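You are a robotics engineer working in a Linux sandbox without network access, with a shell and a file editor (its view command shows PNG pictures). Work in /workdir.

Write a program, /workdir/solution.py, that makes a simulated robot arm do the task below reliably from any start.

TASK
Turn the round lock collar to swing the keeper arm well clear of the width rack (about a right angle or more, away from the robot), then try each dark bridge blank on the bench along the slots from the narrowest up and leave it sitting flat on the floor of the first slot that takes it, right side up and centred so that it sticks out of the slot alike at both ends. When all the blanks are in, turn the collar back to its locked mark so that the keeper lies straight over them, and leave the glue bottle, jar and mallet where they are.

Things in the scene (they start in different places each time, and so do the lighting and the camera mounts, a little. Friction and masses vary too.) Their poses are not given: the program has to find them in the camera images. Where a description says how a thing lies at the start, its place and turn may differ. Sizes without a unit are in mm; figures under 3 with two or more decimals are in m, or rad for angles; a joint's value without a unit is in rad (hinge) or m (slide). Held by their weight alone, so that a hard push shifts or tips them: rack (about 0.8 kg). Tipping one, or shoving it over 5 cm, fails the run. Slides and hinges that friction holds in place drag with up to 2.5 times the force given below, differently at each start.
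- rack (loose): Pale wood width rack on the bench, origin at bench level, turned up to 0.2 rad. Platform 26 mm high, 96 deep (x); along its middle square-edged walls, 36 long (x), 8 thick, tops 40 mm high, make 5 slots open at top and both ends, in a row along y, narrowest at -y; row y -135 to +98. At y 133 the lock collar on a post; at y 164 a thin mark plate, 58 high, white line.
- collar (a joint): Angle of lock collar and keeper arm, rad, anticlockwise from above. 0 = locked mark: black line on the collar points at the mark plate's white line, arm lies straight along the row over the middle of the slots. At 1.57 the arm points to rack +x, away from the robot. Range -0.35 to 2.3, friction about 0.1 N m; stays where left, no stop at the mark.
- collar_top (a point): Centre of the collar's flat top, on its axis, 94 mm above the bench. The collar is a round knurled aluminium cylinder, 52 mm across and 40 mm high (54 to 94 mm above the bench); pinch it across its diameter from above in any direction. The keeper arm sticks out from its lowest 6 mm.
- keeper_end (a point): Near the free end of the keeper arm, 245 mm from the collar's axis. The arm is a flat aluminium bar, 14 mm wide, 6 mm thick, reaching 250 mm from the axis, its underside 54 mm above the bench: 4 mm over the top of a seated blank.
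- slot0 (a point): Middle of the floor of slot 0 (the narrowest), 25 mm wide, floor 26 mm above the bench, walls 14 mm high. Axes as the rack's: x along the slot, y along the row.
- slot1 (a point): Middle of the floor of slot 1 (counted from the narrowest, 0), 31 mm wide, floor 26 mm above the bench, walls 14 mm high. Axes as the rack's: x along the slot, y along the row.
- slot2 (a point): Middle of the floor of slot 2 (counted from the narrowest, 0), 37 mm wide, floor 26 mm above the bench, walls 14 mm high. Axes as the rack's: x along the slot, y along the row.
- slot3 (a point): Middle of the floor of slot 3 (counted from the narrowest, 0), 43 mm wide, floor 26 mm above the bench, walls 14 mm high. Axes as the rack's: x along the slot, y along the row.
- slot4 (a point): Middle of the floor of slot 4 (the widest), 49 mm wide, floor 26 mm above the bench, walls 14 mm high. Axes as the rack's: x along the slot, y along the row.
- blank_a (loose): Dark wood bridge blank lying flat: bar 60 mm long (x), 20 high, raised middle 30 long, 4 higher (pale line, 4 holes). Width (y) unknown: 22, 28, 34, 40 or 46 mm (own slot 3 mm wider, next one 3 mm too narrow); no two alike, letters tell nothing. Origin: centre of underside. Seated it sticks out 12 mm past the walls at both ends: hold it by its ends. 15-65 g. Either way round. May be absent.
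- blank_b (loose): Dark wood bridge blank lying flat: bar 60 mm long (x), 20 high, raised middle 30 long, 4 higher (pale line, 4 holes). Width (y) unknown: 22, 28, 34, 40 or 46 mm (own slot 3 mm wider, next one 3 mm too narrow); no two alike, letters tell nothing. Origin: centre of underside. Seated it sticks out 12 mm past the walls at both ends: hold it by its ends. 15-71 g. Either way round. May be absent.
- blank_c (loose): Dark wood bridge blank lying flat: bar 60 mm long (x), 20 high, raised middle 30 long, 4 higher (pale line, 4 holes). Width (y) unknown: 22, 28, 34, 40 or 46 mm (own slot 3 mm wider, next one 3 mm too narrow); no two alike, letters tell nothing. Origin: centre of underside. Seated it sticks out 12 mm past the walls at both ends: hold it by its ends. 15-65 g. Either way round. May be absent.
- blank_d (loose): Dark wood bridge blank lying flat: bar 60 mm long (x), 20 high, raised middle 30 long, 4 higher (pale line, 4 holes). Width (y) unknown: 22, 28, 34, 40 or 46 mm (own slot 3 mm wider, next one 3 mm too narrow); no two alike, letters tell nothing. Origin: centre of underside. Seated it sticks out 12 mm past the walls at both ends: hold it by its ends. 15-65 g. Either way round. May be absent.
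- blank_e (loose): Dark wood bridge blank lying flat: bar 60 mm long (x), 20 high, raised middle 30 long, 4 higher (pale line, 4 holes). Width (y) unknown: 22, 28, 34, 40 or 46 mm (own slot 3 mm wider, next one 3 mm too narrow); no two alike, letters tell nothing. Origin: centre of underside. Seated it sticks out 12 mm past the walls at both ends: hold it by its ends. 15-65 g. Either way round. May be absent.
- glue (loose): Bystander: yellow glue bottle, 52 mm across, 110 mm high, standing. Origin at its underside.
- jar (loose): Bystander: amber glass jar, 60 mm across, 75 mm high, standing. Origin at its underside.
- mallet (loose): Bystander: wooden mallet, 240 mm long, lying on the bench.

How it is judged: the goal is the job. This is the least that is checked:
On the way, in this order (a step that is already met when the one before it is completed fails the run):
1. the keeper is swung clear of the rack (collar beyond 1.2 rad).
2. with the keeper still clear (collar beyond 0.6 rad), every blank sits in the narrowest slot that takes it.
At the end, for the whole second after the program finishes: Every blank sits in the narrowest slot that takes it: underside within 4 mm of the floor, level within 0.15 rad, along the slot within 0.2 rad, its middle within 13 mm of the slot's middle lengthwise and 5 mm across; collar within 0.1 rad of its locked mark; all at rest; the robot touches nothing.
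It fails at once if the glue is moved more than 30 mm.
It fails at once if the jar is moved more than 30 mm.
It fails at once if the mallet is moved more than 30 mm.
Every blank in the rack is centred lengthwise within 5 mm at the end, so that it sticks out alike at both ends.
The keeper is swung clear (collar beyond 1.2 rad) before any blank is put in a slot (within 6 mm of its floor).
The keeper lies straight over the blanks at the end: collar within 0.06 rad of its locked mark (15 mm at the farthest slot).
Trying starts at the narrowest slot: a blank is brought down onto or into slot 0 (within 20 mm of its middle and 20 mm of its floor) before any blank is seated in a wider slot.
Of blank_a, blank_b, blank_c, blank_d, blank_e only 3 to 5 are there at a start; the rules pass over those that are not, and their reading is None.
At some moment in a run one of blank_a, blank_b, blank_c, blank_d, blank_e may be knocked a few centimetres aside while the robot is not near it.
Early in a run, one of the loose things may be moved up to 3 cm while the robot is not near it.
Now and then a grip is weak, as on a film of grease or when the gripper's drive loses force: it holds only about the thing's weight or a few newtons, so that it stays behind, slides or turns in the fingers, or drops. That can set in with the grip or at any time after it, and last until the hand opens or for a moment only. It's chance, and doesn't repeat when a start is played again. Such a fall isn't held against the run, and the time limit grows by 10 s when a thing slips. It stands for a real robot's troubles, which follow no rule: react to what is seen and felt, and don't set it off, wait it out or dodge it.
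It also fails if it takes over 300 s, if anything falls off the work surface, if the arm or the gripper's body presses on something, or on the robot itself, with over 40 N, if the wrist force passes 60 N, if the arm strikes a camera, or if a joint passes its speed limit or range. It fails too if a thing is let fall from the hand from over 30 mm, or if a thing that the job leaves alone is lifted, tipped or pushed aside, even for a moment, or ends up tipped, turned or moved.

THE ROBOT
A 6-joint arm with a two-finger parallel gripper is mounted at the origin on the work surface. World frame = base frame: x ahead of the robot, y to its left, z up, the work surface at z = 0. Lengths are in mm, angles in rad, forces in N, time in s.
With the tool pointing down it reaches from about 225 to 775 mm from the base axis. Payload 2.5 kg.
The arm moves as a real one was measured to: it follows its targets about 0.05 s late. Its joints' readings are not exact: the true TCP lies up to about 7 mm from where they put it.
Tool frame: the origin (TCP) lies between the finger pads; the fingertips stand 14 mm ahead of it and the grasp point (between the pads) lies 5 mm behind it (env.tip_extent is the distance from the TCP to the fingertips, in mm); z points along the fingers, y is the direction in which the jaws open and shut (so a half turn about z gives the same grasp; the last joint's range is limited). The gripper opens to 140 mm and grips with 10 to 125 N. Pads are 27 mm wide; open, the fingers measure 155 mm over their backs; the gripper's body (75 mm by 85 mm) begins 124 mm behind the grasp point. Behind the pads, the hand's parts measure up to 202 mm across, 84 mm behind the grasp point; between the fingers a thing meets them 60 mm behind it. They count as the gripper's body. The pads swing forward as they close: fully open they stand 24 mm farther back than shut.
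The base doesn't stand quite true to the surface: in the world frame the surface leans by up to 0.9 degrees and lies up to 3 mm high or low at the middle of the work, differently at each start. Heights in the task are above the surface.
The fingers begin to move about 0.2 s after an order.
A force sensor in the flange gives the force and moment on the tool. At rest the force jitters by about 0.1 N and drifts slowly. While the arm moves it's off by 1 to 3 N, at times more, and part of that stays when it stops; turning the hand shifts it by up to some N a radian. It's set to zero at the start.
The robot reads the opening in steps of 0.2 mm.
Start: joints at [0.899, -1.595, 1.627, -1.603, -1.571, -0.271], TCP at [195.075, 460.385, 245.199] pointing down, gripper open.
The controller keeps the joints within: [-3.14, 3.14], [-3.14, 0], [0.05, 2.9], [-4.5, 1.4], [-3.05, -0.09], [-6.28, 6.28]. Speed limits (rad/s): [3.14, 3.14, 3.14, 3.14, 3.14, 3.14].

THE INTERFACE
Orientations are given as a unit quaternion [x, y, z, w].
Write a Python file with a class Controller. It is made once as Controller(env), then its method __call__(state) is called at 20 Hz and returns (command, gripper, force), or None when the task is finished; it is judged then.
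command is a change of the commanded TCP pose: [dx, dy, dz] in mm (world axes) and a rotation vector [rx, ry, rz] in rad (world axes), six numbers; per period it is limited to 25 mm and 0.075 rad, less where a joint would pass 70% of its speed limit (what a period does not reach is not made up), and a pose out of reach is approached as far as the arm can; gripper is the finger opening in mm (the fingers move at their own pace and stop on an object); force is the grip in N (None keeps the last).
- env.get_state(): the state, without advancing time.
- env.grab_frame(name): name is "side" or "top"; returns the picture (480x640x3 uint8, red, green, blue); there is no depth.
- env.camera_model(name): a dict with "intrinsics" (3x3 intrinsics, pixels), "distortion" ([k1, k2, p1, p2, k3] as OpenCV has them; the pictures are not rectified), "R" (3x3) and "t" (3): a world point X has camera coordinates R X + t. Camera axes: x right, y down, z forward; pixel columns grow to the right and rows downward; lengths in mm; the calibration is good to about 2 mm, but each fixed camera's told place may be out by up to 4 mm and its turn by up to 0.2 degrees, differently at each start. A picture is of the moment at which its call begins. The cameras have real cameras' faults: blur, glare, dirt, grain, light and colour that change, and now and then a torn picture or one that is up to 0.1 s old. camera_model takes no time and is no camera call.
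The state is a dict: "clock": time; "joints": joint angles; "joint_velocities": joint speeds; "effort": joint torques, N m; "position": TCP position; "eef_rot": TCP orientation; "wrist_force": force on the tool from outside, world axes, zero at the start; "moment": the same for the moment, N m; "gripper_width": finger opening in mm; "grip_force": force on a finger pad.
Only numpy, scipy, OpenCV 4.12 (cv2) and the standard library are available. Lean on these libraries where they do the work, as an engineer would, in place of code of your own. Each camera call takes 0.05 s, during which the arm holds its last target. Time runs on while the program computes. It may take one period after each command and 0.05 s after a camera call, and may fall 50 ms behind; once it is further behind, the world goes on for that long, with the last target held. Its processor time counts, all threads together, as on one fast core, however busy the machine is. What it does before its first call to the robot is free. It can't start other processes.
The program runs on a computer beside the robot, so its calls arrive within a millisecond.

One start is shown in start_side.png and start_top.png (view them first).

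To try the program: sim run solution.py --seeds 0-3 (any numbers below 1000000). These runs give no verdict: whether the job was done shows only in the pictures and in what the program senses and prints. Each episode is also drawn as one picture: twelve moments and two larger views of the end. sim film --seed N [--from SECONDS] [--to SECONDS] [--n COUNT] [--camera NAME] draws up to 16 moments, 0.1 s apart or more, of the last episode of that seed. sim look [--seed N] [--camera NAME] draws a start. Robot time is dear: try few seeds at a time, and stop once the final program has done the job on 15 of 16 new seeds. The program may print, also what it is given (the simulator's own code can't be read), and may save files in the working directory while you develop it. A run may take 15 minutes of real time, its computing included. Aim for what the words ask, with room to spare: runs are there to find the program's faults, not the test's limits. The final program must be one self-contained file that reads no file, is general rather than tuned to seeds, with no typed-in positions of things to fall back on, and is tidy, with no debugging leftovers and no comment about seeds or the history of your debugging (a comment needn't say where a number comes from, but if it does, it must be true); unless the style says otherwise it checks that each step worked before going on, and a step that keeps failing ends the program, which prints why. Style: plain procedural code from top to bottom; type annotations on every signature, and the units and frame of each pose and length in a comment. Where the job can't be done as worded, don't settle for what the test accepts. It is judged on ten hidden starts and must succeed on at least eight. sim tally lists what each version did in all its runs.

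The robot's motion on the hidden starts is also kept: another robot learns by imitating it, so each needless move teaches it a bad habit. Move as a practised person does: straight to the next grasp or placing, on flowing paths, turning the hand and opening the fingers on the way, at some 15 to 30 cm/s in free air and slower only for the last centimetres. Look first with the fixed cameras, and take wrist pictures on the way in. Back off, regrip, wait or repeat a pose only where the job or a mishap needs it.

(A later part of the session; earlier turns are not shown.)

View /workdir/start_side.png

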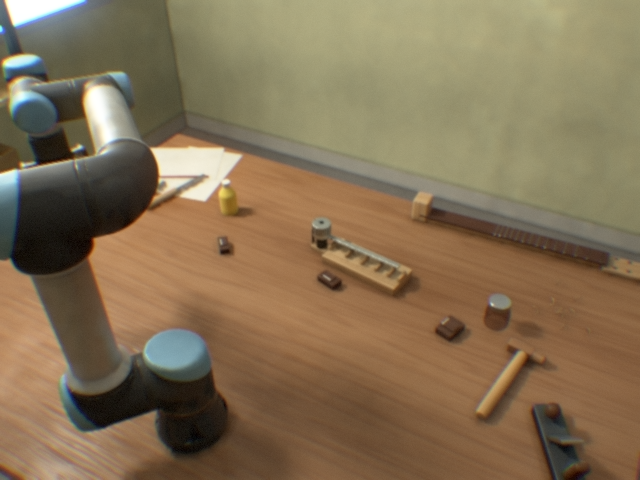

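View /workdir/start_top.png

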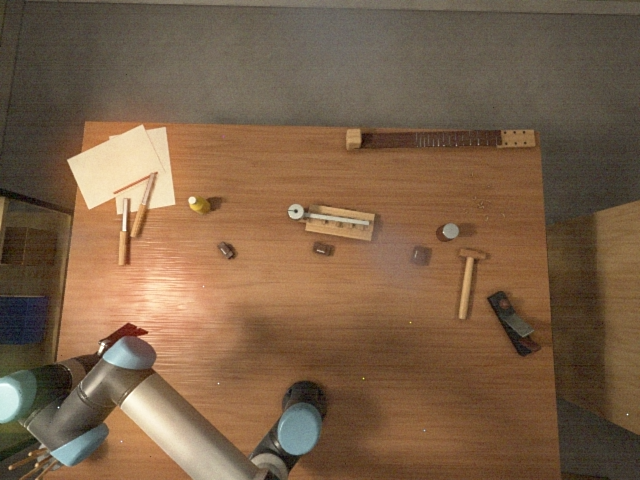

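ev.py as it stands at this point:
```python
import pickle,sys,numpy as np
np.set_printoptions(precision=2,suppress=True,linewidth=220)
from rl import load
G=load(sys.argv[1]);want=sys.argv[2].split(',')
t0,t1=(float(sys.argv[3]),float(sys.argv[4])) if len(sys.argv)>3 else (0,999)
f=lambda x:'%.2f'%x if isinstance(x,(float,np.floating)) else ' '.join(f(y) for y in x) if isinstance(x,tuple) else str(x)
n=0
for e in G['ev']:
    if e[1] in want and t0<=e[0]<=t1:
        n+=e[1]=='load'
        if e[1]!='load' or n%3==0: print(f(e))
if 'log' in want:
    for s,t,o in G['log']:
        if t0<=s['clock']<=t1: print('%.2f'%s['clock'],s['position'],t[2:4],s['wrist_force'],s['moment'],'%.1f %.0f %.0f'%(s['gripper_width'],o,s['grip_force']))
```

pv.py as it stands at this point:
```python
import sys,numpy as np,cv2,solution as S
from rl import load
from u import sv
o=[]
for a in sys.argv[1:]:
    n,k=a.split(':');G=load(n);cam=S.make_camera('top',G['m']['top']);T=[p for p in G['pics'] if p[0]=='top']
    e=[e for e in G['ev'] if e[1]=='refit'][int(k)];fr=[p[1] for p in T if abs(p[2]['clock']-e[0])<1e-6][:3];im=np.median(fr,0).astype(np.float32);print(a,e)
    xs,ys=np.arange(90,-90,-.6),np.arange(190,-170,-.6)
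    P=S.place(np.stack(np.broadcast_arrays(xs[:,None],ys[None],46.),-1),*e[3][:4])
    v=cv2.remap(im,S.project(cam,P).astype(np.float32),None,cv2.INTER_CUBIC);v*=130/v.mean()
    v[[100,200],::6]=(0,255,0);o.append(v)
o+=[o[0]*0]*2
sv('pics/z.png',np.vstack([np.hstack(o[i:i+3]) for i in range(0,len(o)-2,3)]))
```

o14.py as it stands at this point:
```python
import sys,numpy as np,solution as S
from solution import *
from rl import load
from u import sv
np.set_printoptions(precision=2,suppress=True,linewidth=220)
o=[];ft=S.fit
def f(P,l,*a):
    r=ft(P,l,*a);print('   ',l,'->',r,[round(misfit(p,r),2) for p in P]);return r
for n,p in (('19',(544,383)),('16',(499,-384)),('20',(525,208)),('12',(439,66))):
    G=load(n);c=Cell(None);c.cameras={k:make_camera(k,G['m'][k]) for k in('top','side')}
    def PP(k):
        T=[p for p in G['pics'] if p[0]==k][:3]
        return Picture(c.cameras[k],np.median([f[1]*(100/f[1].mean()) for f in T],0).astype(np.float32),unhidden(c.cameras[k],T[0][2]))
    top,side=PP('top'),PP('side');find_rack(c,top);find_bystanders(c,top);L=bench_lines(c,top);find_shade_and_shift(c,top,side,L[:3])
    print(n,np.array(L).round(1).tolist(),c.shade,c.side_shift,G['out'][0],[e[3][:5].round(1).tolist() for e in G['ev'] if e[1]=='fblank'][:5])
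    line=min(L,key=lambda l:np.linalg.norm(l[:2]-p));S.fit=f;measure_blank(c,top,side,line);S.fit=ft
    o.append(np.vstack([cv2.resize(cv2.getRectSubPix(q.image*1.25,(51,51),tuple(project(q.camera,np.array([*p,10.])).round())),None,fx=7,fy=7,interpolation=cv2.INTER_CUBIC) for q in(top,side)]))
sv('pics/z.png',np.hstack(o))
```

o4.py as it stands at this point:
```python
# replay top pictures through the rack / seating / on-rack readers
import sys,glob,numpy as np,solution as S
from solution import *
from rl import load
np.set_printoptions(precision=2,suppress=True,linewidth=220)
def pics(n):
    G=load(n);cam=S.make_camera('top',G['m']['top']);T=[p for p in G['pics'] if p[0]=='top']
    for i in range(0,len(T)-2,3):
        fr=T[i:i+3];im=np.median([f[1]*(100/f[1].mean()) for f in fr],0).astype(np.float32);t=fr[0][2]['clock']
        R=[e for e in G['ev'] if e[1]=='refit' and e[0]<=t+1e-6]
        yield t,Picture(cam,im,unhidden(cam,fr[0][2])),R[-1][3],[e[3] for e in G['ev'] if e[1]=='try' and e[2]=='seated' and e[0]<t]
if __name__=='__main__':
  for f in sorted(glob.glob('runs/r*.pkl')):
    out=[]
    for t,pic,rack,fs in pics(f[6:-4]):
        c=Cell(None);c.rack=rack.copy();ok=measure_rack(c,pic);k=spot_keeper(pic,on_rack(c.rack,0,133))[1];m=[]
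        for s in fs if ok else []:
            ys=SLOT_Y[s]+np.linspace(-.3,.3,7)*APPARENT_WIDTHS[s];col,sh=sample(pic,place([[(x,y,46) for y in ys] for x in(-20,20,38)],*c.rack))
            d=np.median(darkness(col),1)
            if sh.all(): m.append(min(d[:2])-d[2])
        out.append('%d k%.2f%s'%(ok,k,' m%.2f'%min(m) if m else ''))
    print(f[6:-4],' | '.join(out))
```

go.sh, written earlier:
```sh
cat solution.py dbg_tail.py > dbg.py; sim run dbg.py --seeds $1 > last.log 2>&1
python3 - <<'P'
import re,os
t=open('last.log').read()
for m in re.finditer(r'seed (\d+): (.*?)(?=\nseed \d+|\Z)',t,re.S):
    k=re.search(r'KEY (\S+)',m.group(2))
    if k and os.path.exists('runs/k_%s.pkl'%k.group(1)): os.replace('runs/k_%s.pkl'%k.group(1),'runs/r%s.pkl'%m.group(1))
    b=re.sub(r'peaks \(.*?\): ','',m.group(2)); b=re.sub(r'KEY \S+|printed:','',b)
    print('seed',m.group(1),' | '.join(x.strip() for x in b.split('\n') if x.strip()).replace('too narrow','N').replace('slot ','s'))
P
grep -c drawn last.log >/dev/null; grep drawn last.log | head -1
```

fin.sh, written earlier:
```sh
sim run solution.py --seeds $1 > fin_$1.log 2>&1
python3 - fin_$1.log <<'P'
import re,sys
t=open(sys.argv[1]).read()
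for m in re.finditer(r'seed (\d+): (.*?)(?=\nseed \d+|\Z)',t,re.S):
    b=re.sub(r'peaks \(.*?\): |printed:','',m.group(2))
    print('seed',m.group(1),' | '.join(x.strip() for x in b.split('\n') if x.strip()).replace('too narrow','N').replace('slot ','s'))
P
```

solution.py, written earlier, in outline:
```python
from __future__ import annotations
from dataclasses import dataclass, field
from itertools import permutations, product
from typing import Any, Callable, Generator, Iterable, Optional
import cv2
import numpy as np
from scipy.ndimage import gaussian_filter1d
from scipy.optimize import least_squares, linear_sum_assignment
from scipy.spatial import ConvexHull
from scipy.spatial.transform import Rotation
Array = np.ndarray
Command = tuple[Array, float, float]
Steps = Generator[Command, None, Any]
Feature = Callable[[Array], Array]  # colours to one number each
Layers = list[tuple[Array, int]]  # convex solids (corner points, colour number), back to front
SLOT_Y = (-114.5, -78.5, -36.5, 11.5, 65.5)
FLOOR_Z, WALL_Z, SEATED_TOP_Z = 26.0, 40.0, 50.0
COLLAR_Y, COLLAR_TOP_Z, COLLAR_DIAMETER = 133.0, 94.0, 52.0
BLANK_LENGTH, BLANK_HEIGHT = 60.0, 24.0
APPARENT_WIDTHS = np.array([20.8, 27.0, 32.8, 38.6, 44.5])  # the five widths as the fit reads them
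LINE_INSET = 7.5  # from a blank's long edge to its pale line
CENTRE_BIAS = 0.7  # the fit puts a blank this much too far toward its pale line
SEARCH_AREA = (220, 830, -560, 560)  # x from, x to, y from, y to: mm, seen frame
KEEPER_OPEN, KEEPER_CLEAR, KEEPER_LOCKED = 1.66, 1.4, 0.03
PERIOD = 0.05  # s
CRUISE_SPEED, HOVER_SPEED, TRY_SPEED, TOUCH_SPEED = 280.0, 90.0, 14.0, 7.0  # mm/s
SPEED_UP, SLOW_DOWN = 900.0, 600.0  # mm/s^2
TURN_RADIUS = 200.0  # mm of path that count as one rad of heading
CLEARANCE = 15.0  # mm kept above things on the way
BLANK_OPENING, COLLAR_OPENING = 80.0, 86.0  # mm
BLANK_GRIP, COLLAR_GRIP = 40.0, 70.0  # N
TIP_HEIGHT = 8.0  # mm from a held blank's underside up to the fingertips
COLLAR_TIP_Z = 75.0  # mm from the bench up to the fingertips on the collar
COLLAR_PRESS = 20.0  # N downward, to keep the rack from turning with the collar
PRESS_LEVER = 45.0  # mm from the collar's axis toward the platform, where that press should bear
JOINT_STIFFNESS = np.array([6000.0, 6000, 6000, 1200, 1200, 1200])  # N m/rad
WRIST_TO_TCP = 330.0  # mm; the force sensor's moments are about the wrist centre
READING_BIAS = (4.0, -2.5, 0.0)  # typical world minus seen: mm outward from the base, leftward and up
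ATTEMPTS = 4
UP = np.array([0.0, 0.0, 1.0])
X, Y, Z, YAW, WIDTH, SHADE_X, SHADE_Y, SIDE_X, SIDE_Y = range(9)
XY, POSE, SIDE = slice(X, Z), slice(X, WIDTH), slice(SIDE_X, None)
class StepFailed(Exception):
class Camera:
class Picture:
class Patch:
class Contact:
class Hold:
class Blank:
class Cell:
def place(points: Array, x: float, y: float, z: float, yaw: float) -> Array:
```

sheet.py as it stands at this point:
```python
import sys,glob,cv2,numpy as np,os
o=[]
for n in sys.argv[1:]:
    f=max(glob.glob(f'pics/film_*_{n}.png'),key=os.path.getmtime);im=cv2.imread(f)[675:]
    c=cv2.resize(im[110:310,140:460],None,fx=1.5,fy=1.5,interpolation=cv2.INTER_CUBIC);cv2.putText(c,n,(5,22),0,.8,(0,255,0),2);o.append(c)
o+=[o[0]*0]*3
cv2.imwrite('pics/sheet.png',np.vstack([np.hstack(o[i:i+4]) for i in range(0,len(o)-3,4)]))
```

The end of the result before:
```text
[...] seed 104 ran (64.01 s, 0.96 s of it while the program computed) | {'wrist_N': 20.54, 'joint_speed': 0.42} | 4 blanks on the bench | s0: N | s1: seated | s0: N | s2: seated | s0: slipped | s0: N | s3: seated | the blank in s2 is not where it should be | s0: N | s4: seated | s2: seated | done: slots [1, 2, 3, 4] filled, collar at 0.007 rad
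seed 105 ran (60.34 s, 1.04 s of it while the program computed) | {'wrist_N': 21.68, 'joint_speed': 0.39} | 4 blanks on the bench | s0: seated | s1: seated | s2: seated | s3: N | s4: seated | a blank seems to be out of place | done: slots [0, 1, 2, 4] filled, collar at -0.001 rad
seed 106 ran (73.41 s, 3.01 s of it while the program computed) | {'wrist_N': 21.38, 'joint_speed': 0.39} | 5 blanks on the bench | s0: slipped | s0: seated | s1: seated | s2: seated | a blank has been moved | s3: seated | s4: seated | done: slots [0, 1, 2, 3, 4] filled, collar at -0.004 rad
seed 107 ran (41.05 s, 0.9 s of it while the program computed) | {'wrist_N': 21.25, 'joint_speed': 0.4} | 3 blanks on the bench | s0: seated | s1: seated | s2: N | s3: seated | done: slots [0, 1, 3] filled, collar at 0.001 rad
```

```bash
cd /workdir && bash fin.sh 108-115; cat > sheet.py <<'E'
import sys,glob,cv2,numpy as np,os
o=[];z=[]
for n in sys.argv[1:]:
    f=max(glob.glob(f'pics/film_*_{n}.png'),key=os.path.getmtime);im=cv2.imread(f)
    a=cv2.resize(im[675+130:675+330,600+130:600+500],(480,260),interpolation=cv2.INTER_CUBIC)
    c=cv2.resize(im[675+135:675+245,180:380],(480,264),interpolation=cv2.INTER_CUBIC);cv2.putText(c,n,(5,22),0,.8,(0,255,0),2);o.append(np.vstack([c,a]))
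o+=[o[0]*0]*3
cv2.imwrite('pics/sheet.png',np.vstack([np.hstack(o[i:i+4]) for i in range(0,len(o)-3,4)]))
E
python3 sheet.py $(seq 108 115); cp pics/sheet.png pics/sheet2.png; python3 sheet.py $(seq 100 107)
```

View /workdir/pics/sheet.png

View /workdir/pics/sheet2.png

```text
seed 108 ran (49.07 s, 1.12 s of it while the program computed) | {'wrist_N': 21.69, 'joint_speed': 0.39} | 5 blanks on the bench | s0: seated | s1: seated | s2: seated | s3: seated | s4: seated | done: slots [0, 1, 2, 3, 4] filled, collar at -0.004 rad
seed 109 ran (50.12 s, 1.62 s of it while the program computed) | {'wrist_N': 21.69, 'joint_speed': 0.4} | 5 blanks on the bench | a blank has been moved | s0: seated | s1: seated | s2: seated | s3: seated | s4: seated | done: slots [0, 1, 2, 3, 4] filled, collar at -0.002 rad
seed 110 ran (46.04 s, 1.24 s of it while the program computed) | {'wrist_N': 21.49, 'joint_speed': 0.39} | 5 blanks on the bench | s0: seated | s1: seated | s2: seated | s3: seated | s4: seated | done: slots [0, 1, 2, 3, 4] filled, collar at -0.005 rad
seed 111 ran (48.7 s, 1.25 s of it while the program computed) | {'wrist_N': 21.86, 'joint_speed': 0.39} | 4 blanks on the bench | s0: N | s1: seated | a blank has been moved | s0: N | s2: seated | s0: N | s3: seated | s0: N | s4: seated | done: slots [1, 2, 3, 4] filled, collar at 0.000 rad
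seed 112 ran (62.28 s, 0.83 s of it while the program computed) | {'wrist_N': 21.77, 'joint_speed': 0.39} | 3 blanks on the bench | s0: N | s1: N | s2: seated | s0: N | s1: N | s3: seated | s0: N | s1: N | s4: seated | a blank seems to be out of place | done: slots [2, 3, 4] filled, collar at -0.001 rad
seed 113 ran (44.12 s, 1.17 s of it while the program computed) | {'wrist_N': 24.18, 'joint_speed': 0.46} | 3 blanks on the bench | s0: seated | a blank has been moved | s1: N | s2: N | s3: seated | s1: N | s2: N | s4: seated | done: slots [0, 3, 4] filled, collar at -0.002 rad
seed 114 ran (49.19 s, 1.19 s of it while the program computed) | {'wrist_N': 21.66, 'joint_speed': 0.4} | 4 blanks on the bench | s0: seated | a blank has been moved | s1: N | s2: seated | s1: N | s3: seated | s1: N | s4: seated | done: slots [0, 2, 3, 4] filled, collar at -0.007 rad
seed 115 ran (51.98 s, 0.78 s of it while the program computed) | {'wrist_N': 21.19, 'joint_speed': 0.4} | 4 blanks on the bench | s0: N | s1: seated | s0: N | s2: seated | s0: N | s3: seated | s0: N | s4: seated | done: slots [1, 2, 3, 4] filled, collar at 0.002 rad
```

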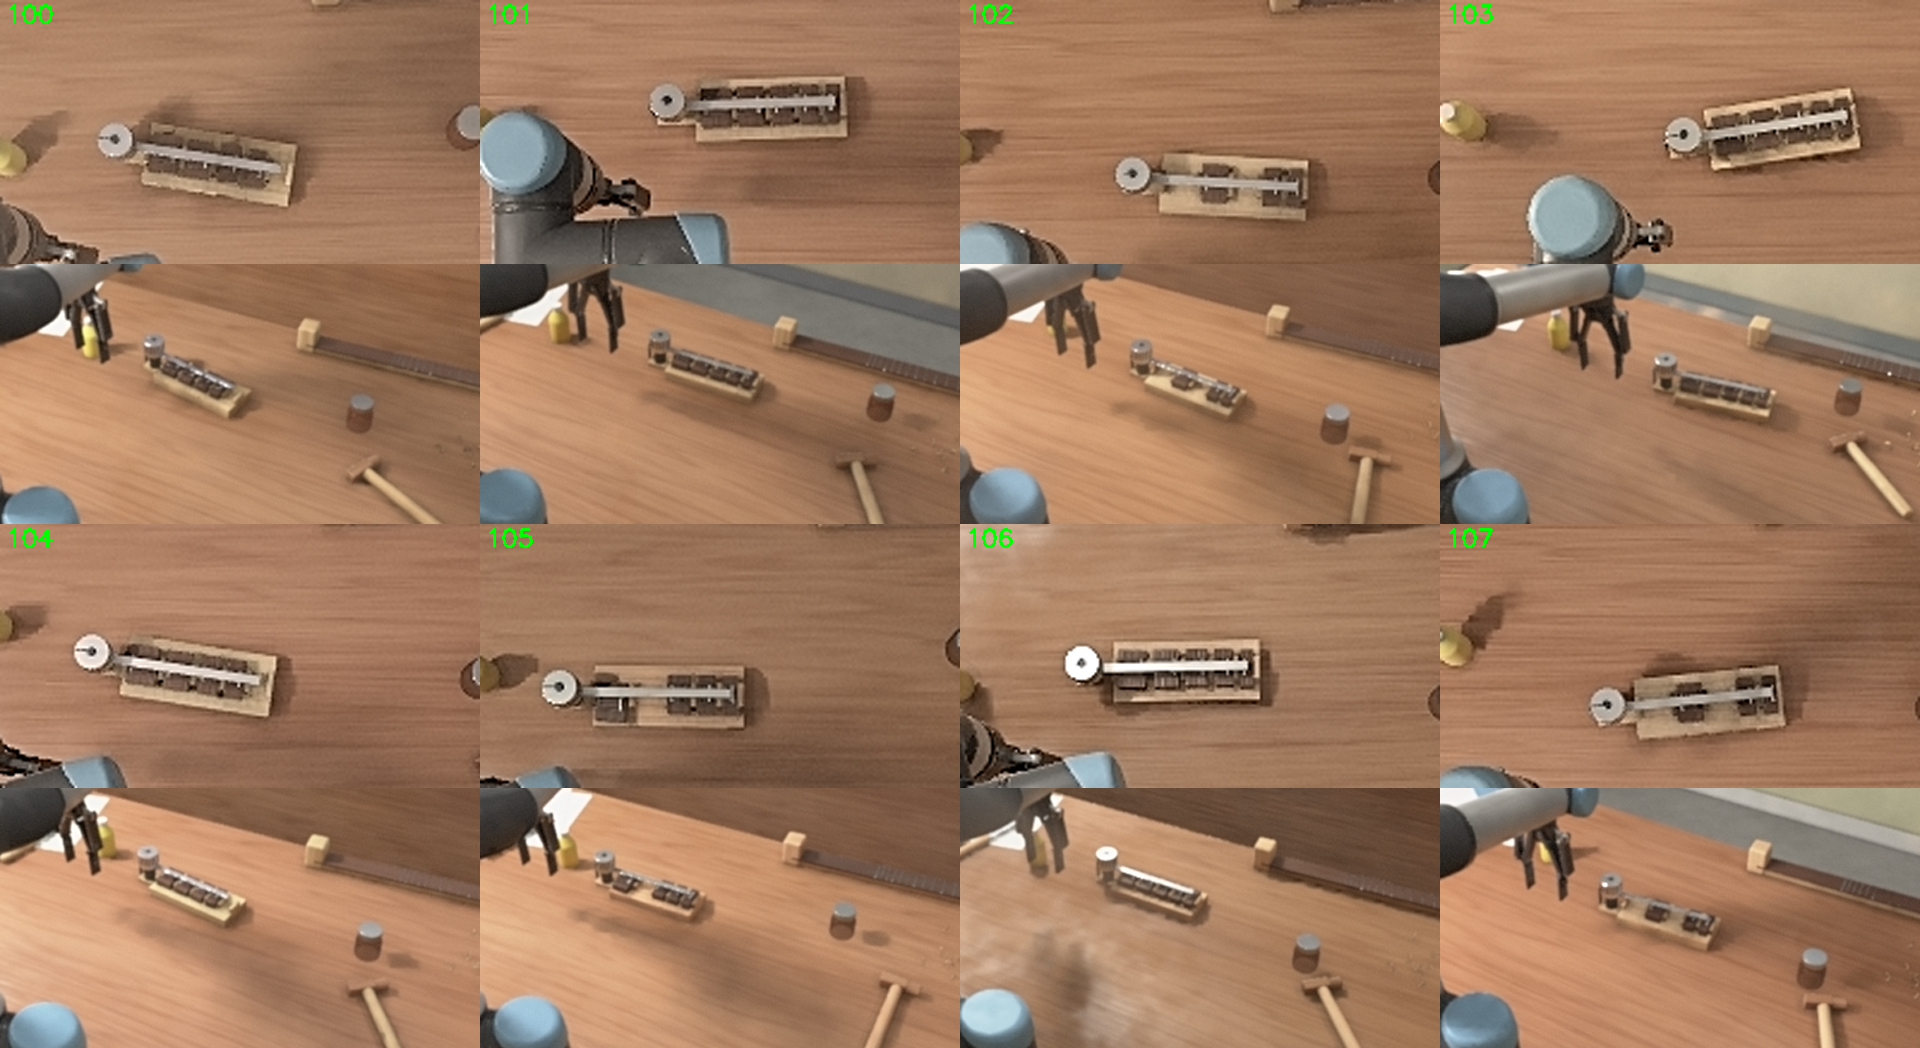

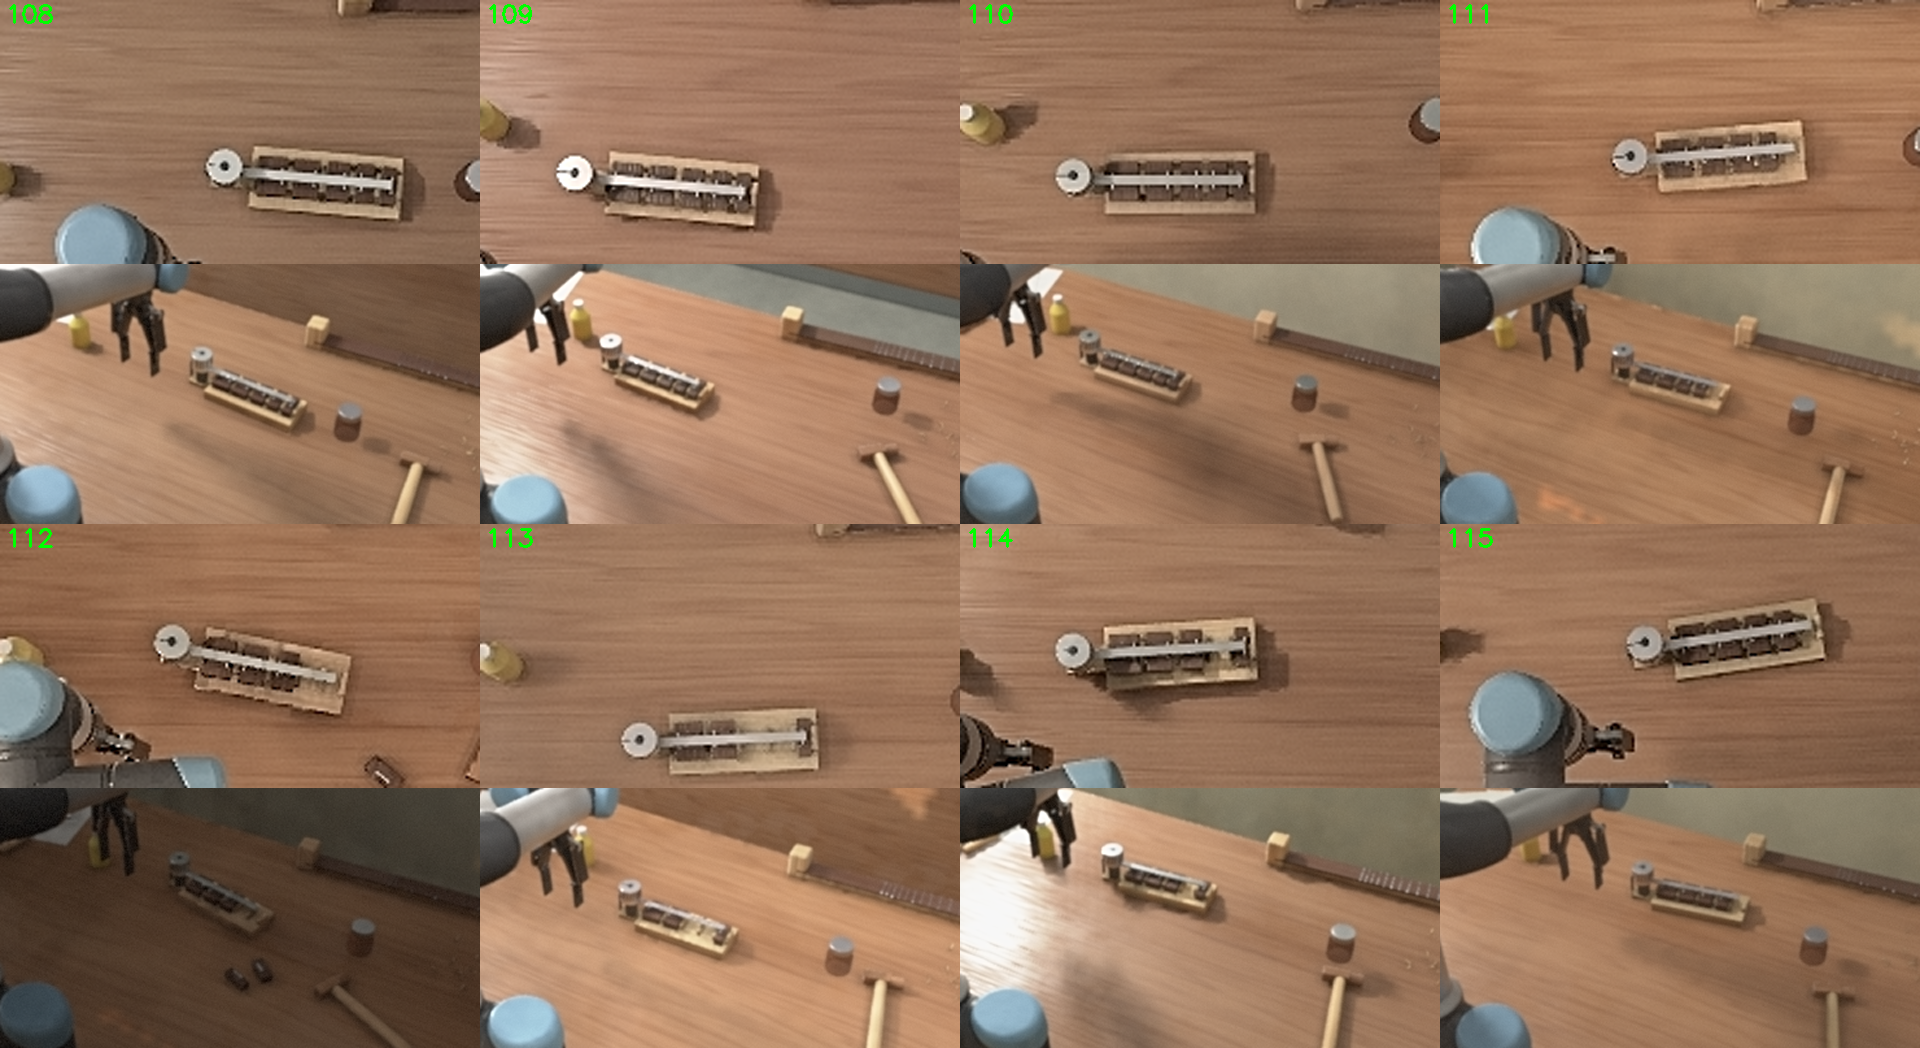

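```bash
cd /workdir && export OMP_NUM_THREADS=1 OPENBLAS_NUM_THREADS=1; bash go.sh 105,106,112; python3 ev.py 105 seat,onrack 30 70; python3 ev.py 106 fblank,pick | grep -v there | cut -c1-140; python3 pv.py 105:-3 105:-2 105:-1; cp pics/z.png pics/z2.png; sed -i "s/for n,p in ((.*/for n,p in (('112',(0,0)),):/; s/    line=min(L.*/    S.fit=f;B=[(print(l),print(measure_blank(c,top,side,l) is not None)) for l in L];p=(490,-200)/; s/(51,51)/(81,81)/" o14.py; python3 o14.py
```

View /workdir/pics/z.png

View /workdir/pics/z2.png

```text
seed 105 ran (60.3 s, 1.0 s of it while the program computed) | {'wrist_N': 21.61, 'joint_speed': 0.39} | 0.0 4 blanks on the bench | 14.1 s0: seated | 20.2 s1: seated | 26.7 s2: seated | 34.1 s3: N | 36.7 s4: seated | 43.4 a blank seems to be out of place | 58.9 done: slots [0, 1, 2, 4] filled, collar at -0.001 rad
seed 106 ran (48.36 s, 1.01 s of it while the program computed) | {'wrist_N': 21.27, 'joint_speed': 0.39} | 0.0 5 blanks on the bench | 14.2 s0: seated | 20.4 s1: seated | 27.7 s2: seated | 32.6 s3: seated | 40.3 s4: seated | 46.9 done: slots [0, 1, 2, 3, 4] filled, collar at -0.004 rad
seed 112 ran (62.54 s, 1.09 s of it while the program computed) | {'wrist_N': 21.79, 'joint_speed': 0.39} | 0.0 3 blanks on the bench | 14.2 s0: N | 15.3 s1: N | 17.6 s2: seated | 24.6 s0: N | 26.1 s1: N | 28.8 s3: seated | 33.1 s0: N | 34.6 s1: N | 37.6 s4: seated | 44.3 a blank seems to be out of place | 61.1 done: slots [2, 3, 4] filled, collar at -0.002 rad
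seed 105 drawn, picture: /workdir/pics/film_134_105.png
43.39 seat 1 -0.02
43.39 seat 0 -1.23
43.39 seat 2 -0.18
43.39 seat 4 inf
51.04 seat 1 -0.01
51.04 seat 0 -1.21
51.04 seat 2 0.08
51.04 seat 4 -2.66
11.31 pick True [518.79  10.35   0.     0.21  20.58  -0.42  -0.68  -0.04  -0.05] [1. 0. 0. 0. 0.] [521.8    9.39  23.16   0.21   0.     0.  
17.21 pick True [539.62 215.8    0.     4.16  26.85  -0.61  -0.56   0.09   0.54] [0. 1. 0. 0. 0.] [542.49 217.49  23.59   1.02   0.     0.  
23.66 pick True [420.81 368.63   0.     3.23  32.52  -0.67  -0.53  -0.53  -0.04] [0. 0. 1. 0. 0.] [424.22 372.24  21.11   0.09   0.     0.  
29.86 pick True [538.42 -64.46   0.     3.24  37.56  -0.4   -0.7   -0.46   0.24] [0. 0. 0. 1. 0.] [540.86 -64.57  23.34   0.09   0.     0.  
35.86 pick True [ 375.06 -244.64    0.      4.25   44.56   -0.72   -0.76   -2.18   -0.98] [0. 0. 0. 0. 1.] [ 375.24 -246.46   21.52    1.11 
105:-3 (43.3917, 'refit', True, array([ 6.10885774e+02,  1.28093362e+02,  0.00000000e+00, -3.77329109e-03]))
105:-2 (51.0417, 'refit', True, array([ 6.10849227e+02,  1.28063091e+02,  0.00000000e+00, -2.51412732e-03]))
105:-1 (58.85, 'refit', True, array([6.10681025e+02, 1.28024441e+02, 0.00000000e+00, 1.10942010e-04]))
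112 [[428.4, -176.6, 1.2], [468.4, -66.9, 2.1], [472.2, -209.8, 0.9], [482.9, 124.1, 2.4], [296.4, 322.1, 1.3], [625.2, -386.7, 1.8], [661.1, -371.3, 1.7]] [-0.  -1.1] [ -4. -12.] 0.0 3 blanks on the bench [[479.7, -60.8, 0.0, 2.1, 42.3], [476.7, 117.3, 0.0, 5.5, 35.0], [307.7, 319.8, 0.0, 1.3, 38.3], [476.7, 117.3, 0.0, 5.5, 35.0], [479.7, -60.8, 0.0, 2.1, 42.3]]
[ 428.41 -176.61    1.22]
False
[468.36 -66.86   2.09]
    [471.83 -64.86   0.     2.09  23.    -0.    -1.1    3.   -12.  ] -> [476.32 -62.65   0.     2.11  34.95  -0.13  -0.92  -0.36 -10.14] [0.25, 0.07]
    [478.32 -61.11   0.     2.09  38.    -0.    -1.1   -4.   -12.  ] -> [479.49 -60.84   0.     2.1   41.83  -0.1   -1.05  -1.02 -10.62] [0.16, 0.05]
    [464.9  -68.86   0.     5.24  23.    -0.    -1.1    3.    -5.  ] -> [464.43 -70.22   0.     5.27  24.45  -0.14  -0.89   7.53  -5.37] [0.48, 0.22]
    [458.4  -72.61   0.     5.24  38.    -0.    -1.1   -4.   -12.  ] -> [459.11 -73.32   0.     5.24  36.27  -0.41  -1.22  -2.31 -10.93] [0.59, 0.28]
    [479.49 -60.84   0.     2.1   41.83  -0.1   -1.05  -1.02 -10.62] -> [479.74 -60.84   0.     2.1   42.22  -0.05  -1.08  -1.03 -10.65] [0.17, 0.05]
True
[ 472.19 -209.8     0.87]
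False
[482.93 124.07   2.36]
    [485.75 126.9    0.     2.36  23.    -0.    -1.1  -11.   -19.  ] -> [485.64 127.93   0.     2.38  23.25  -0.25  -1.2  -13.31 -24.95] [0.31, 0.09]
    [491.06 132.21   0.     2.36  38.    -0.    -1.1  -11.   -19.  ] -> [488.27 130.42   0.     2.4   30.18  -0.26  -1.15 -13.13 -23.84] [0.36, 0.12]
    [480.1  121.25   0.     5.5   23.    -0.    -1.1  -11.   -19.  ] -> [479.48 121.25   0.     5.52  25.46  -0.1   -1.01  -6.81 -17.76] [0.23, 0.09]
    [474.79 115.94   0.     5.5   38.    -0.    -1.1    3.   -12.  ] -> [476.39 117.23   0.     5.5   35.23  -0.    -1.13  -0.59 -10.53] [0.16, 0.06]
    [476.39 117.23   0.     5.5   35.23  -0.    -1.13  -0.59 -10.53] -> [476.71 117.32   0.     5.51  34.94  -0.01  -1.17  -1.03 -10.61] [0.15, 0.05]
True
[296.36 322.06   1.31]
    [300.22 321.03   0.     1.31  23.    -0.    -1.1   -4.   -12.  ] -> [304.99 320.45   0.     1.34  33.57   0.36  -0.8   -4.51 -12.67] [0.16, 0.09]
    [307.46 319.08   0.     1.31  38.    -0.    -1.1   -4.   -12.  ] -> [307.64 319.71   0.     1.33  38.43   0.21  -0.93  -5.35 -12.07] [0.11, 0.07]
    [307.64 319.71   0.     1.33  38.43   0.21  -0.93  -5.35 -12.07] -> [307.69 319.78   0.     1.32  38.3    0.33  -0.94  -5.29 -12.33] [0.12, 0.07]
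True
[ 625.16 -386.73    1.83]
False
[ 661.05 -371.29    1.66]
False
```

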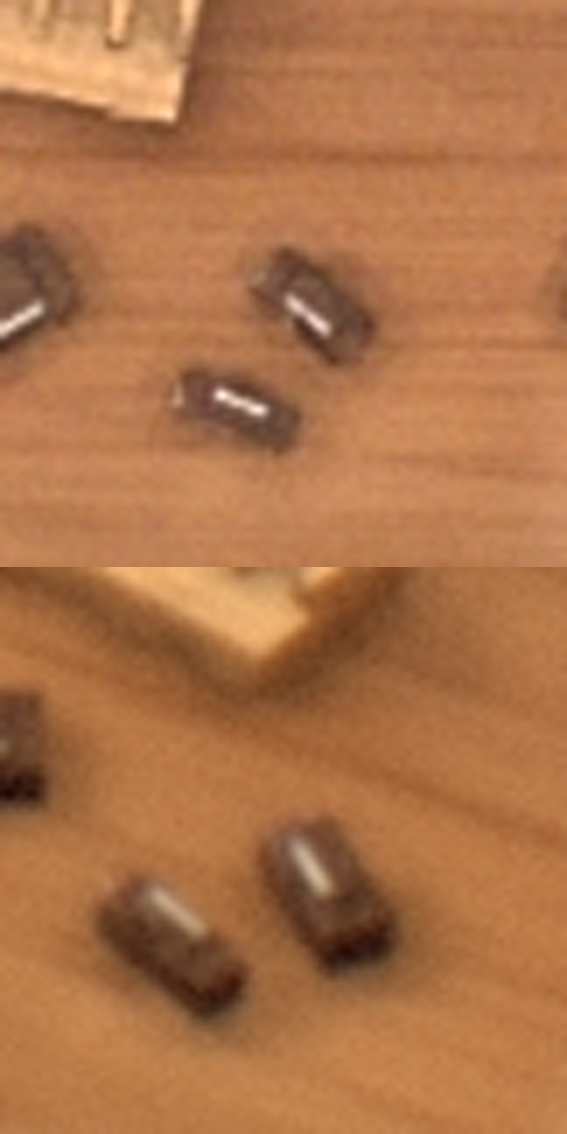

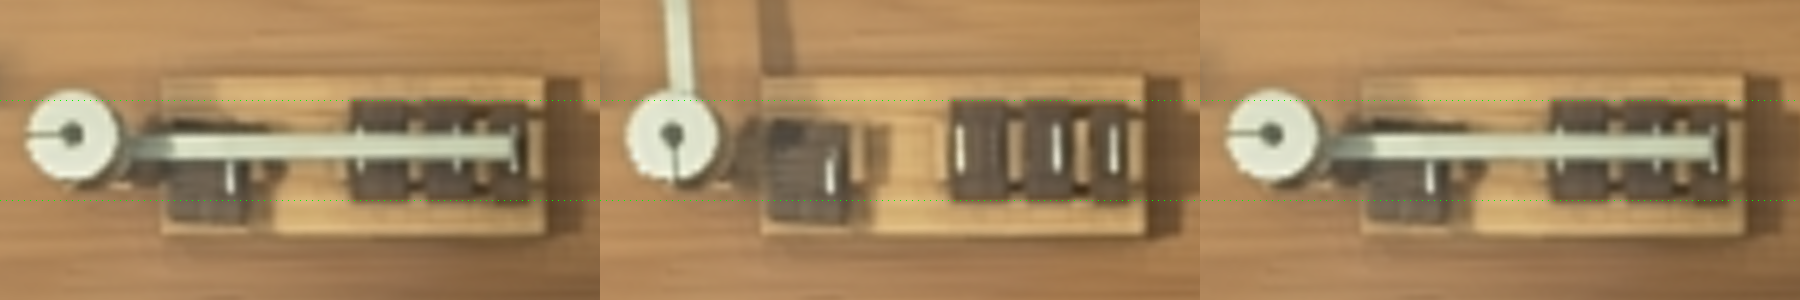

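```bash
cd /workdir && export OMP_NUM_THREADS=1 OPENBLAS_NUM_THREADS=1; python3 - <<'E'
import glob,numpy as np,pickle
from solution import *
from o4 import pics
np.set_printoptions(precision=3,suppress=True,linewidth=220)
R=[];xs=np.arange(-46,47.)
for f in sorted(glob.glob('runs/r*.pkl')):
  for t,pic,rack,fs in pics(f[6:-4]):
    c=Cell(None);c.rack=rack.copy()
    if not fs or not measure_rack(c,pic): continue
    for s in set(fs):
        ys=SLOT_Y[s]+np.linspace(-.3,.3,7)*APPARENT_WIDTHS[s];col,sh=sample(pic,place([[(x,y,46) for y in ys] for x in xs],*c.rack))
        if sh[4:-4].all(): R.append((int(f[6:-4]),round(t),s,seating_error(c,pic,s),col.mean(1),np.median(platform_colours(c,pic),0)))
pickle.dump(R,open('prof.pkl','wb'))
sc=lambda c:0.06*darkness(c)-yellowness(c)
A=[]
for n,t,s,e,p,pl in R:
    m=lambda a,b:sc(p[46+a:47+b].mean(0))-sc(pl)
    A.append((n,t,s,np.inf if e is None else e,m(-25,-19),m(19,25),m(-42,-38),m(38,42)))
A=np.array(A);N=A[np.abs(A[:,3])<9];print(len(N))
print(np.percentile(N[:,4:],[0,1,5,50,95,99,100],axis=0))
r=np.maximum(N[:,6]/N[:,4],N[:,7]/N[:,5]);print(np.c_[N,r][np.argsort(-r)[:14]]);print(A[np.abs(A[:,3])>9])
E
```

```text
549
[[ 0.076  0.04  -0.03  -0.021]
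 [ 0.084  0.069 -0.023 -0.015]
 [ 0.094  0.084 -0.012 -0.007]
 [ 0.122  0.113  0.002  0.007]
 [ 0.162  0.154  0.026  0.032]
 [ 0.179  0.167  0.049  0.041]
 [ 0.191  0.175  0.079  0.045]]
[[105.     51.      4.     -2.67    0.082   0.04    0.07    0.02    0.846]
 [ 42.     63.      4.     -0.105   0.147   0.117   0.079  -0.014   0.536]
 [ 16.     49.      4.     -0.873   0.129   0.085   0.058  -0.011   0.445]
 [ 25.     39.      4.     -0.573   0.143   0.103   0.053   0.002   0.367]
 [ 39.     43.      3.      0.161   0.123   0.118   0.045  -0.001   0.365]
 [ 17.     67.      4.      2.564   0.109   0.125   0.      0.045   0.357]
 [ 17.     61.      4.      2.122   0.109   0.121  -0.002   0.043   0.356]
 [ 12.     30.      0.      0.88    0.096   0.084   0.033   0.016   0.348]
 [ 11.     18.      0.      1.498   0.093   0.122  -0.007   0.042   0.343]
 [ 18.     55.      4.      0.279   0.156   0.117   0.053  -0.004   0.337]
 [ 17.     70.      4.      2.522   0.106   0.118  -0.005   0.039   0.331]
 [ 17.     54.      4.      1.997   0.104   0.114  -0.009   0.038   0.33 ]
 [ 40.     43.      2.      0.27    0.127   0.126   0.001   0.04    0.321]
 [ 12.     30.      1.     -1.798   0.103   0.09    0.033   0.013   0.321]]
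[[105.     43.      4.        inf   0.072   0.028   0.056   0.006]
 [105.     59.      4.        inf   0.074   0.028   0.059   0.006]
 [ 12.     17.      0.        inf   0.004   0.088  -0.002   0.049]
 [ 17.     46.      0.        inf   0.11   -0.012   0.077  -0.009]
 [ 17.     54.      0.        inf   0.101  -0.014   0.073  -0.004]
 [ 17.     67.      0.        inf  -0.005  -0.004  -0.007   0.003]
 [ 17.     70.      0.        inf  -0.009  -0.012  -0.011  -0.004]
 [ 31.     47.      1.        inf   0.003   0.104  -0.015   0.116]
 [ 31.     57.      1.        inf   0.009   0.113  -0.011   0.167]
 [ 32.     36.      1.        inf   0.101  -0.022   0.128  -0.014]
 [ 32.     44.      1.        inf   0.088  -0.033   0.113  -0.025]
 [ 32.     59.      1.        inf  -0.025  -0.04   -0.03   -0.032]
 [ 32.     63.      1.        inf  -0.011  -0.022  -0.015  -0.013]
 [ 43.     40.      3.        inf  -0.001   0.103  -0.023   0.105]
 [ 43.     48.      3.        inf   0.007   0.109  -0.013   0.113]
 [ 52.     27.      2.        inf  -0.007   0.103  -0.012   0.099]]
```

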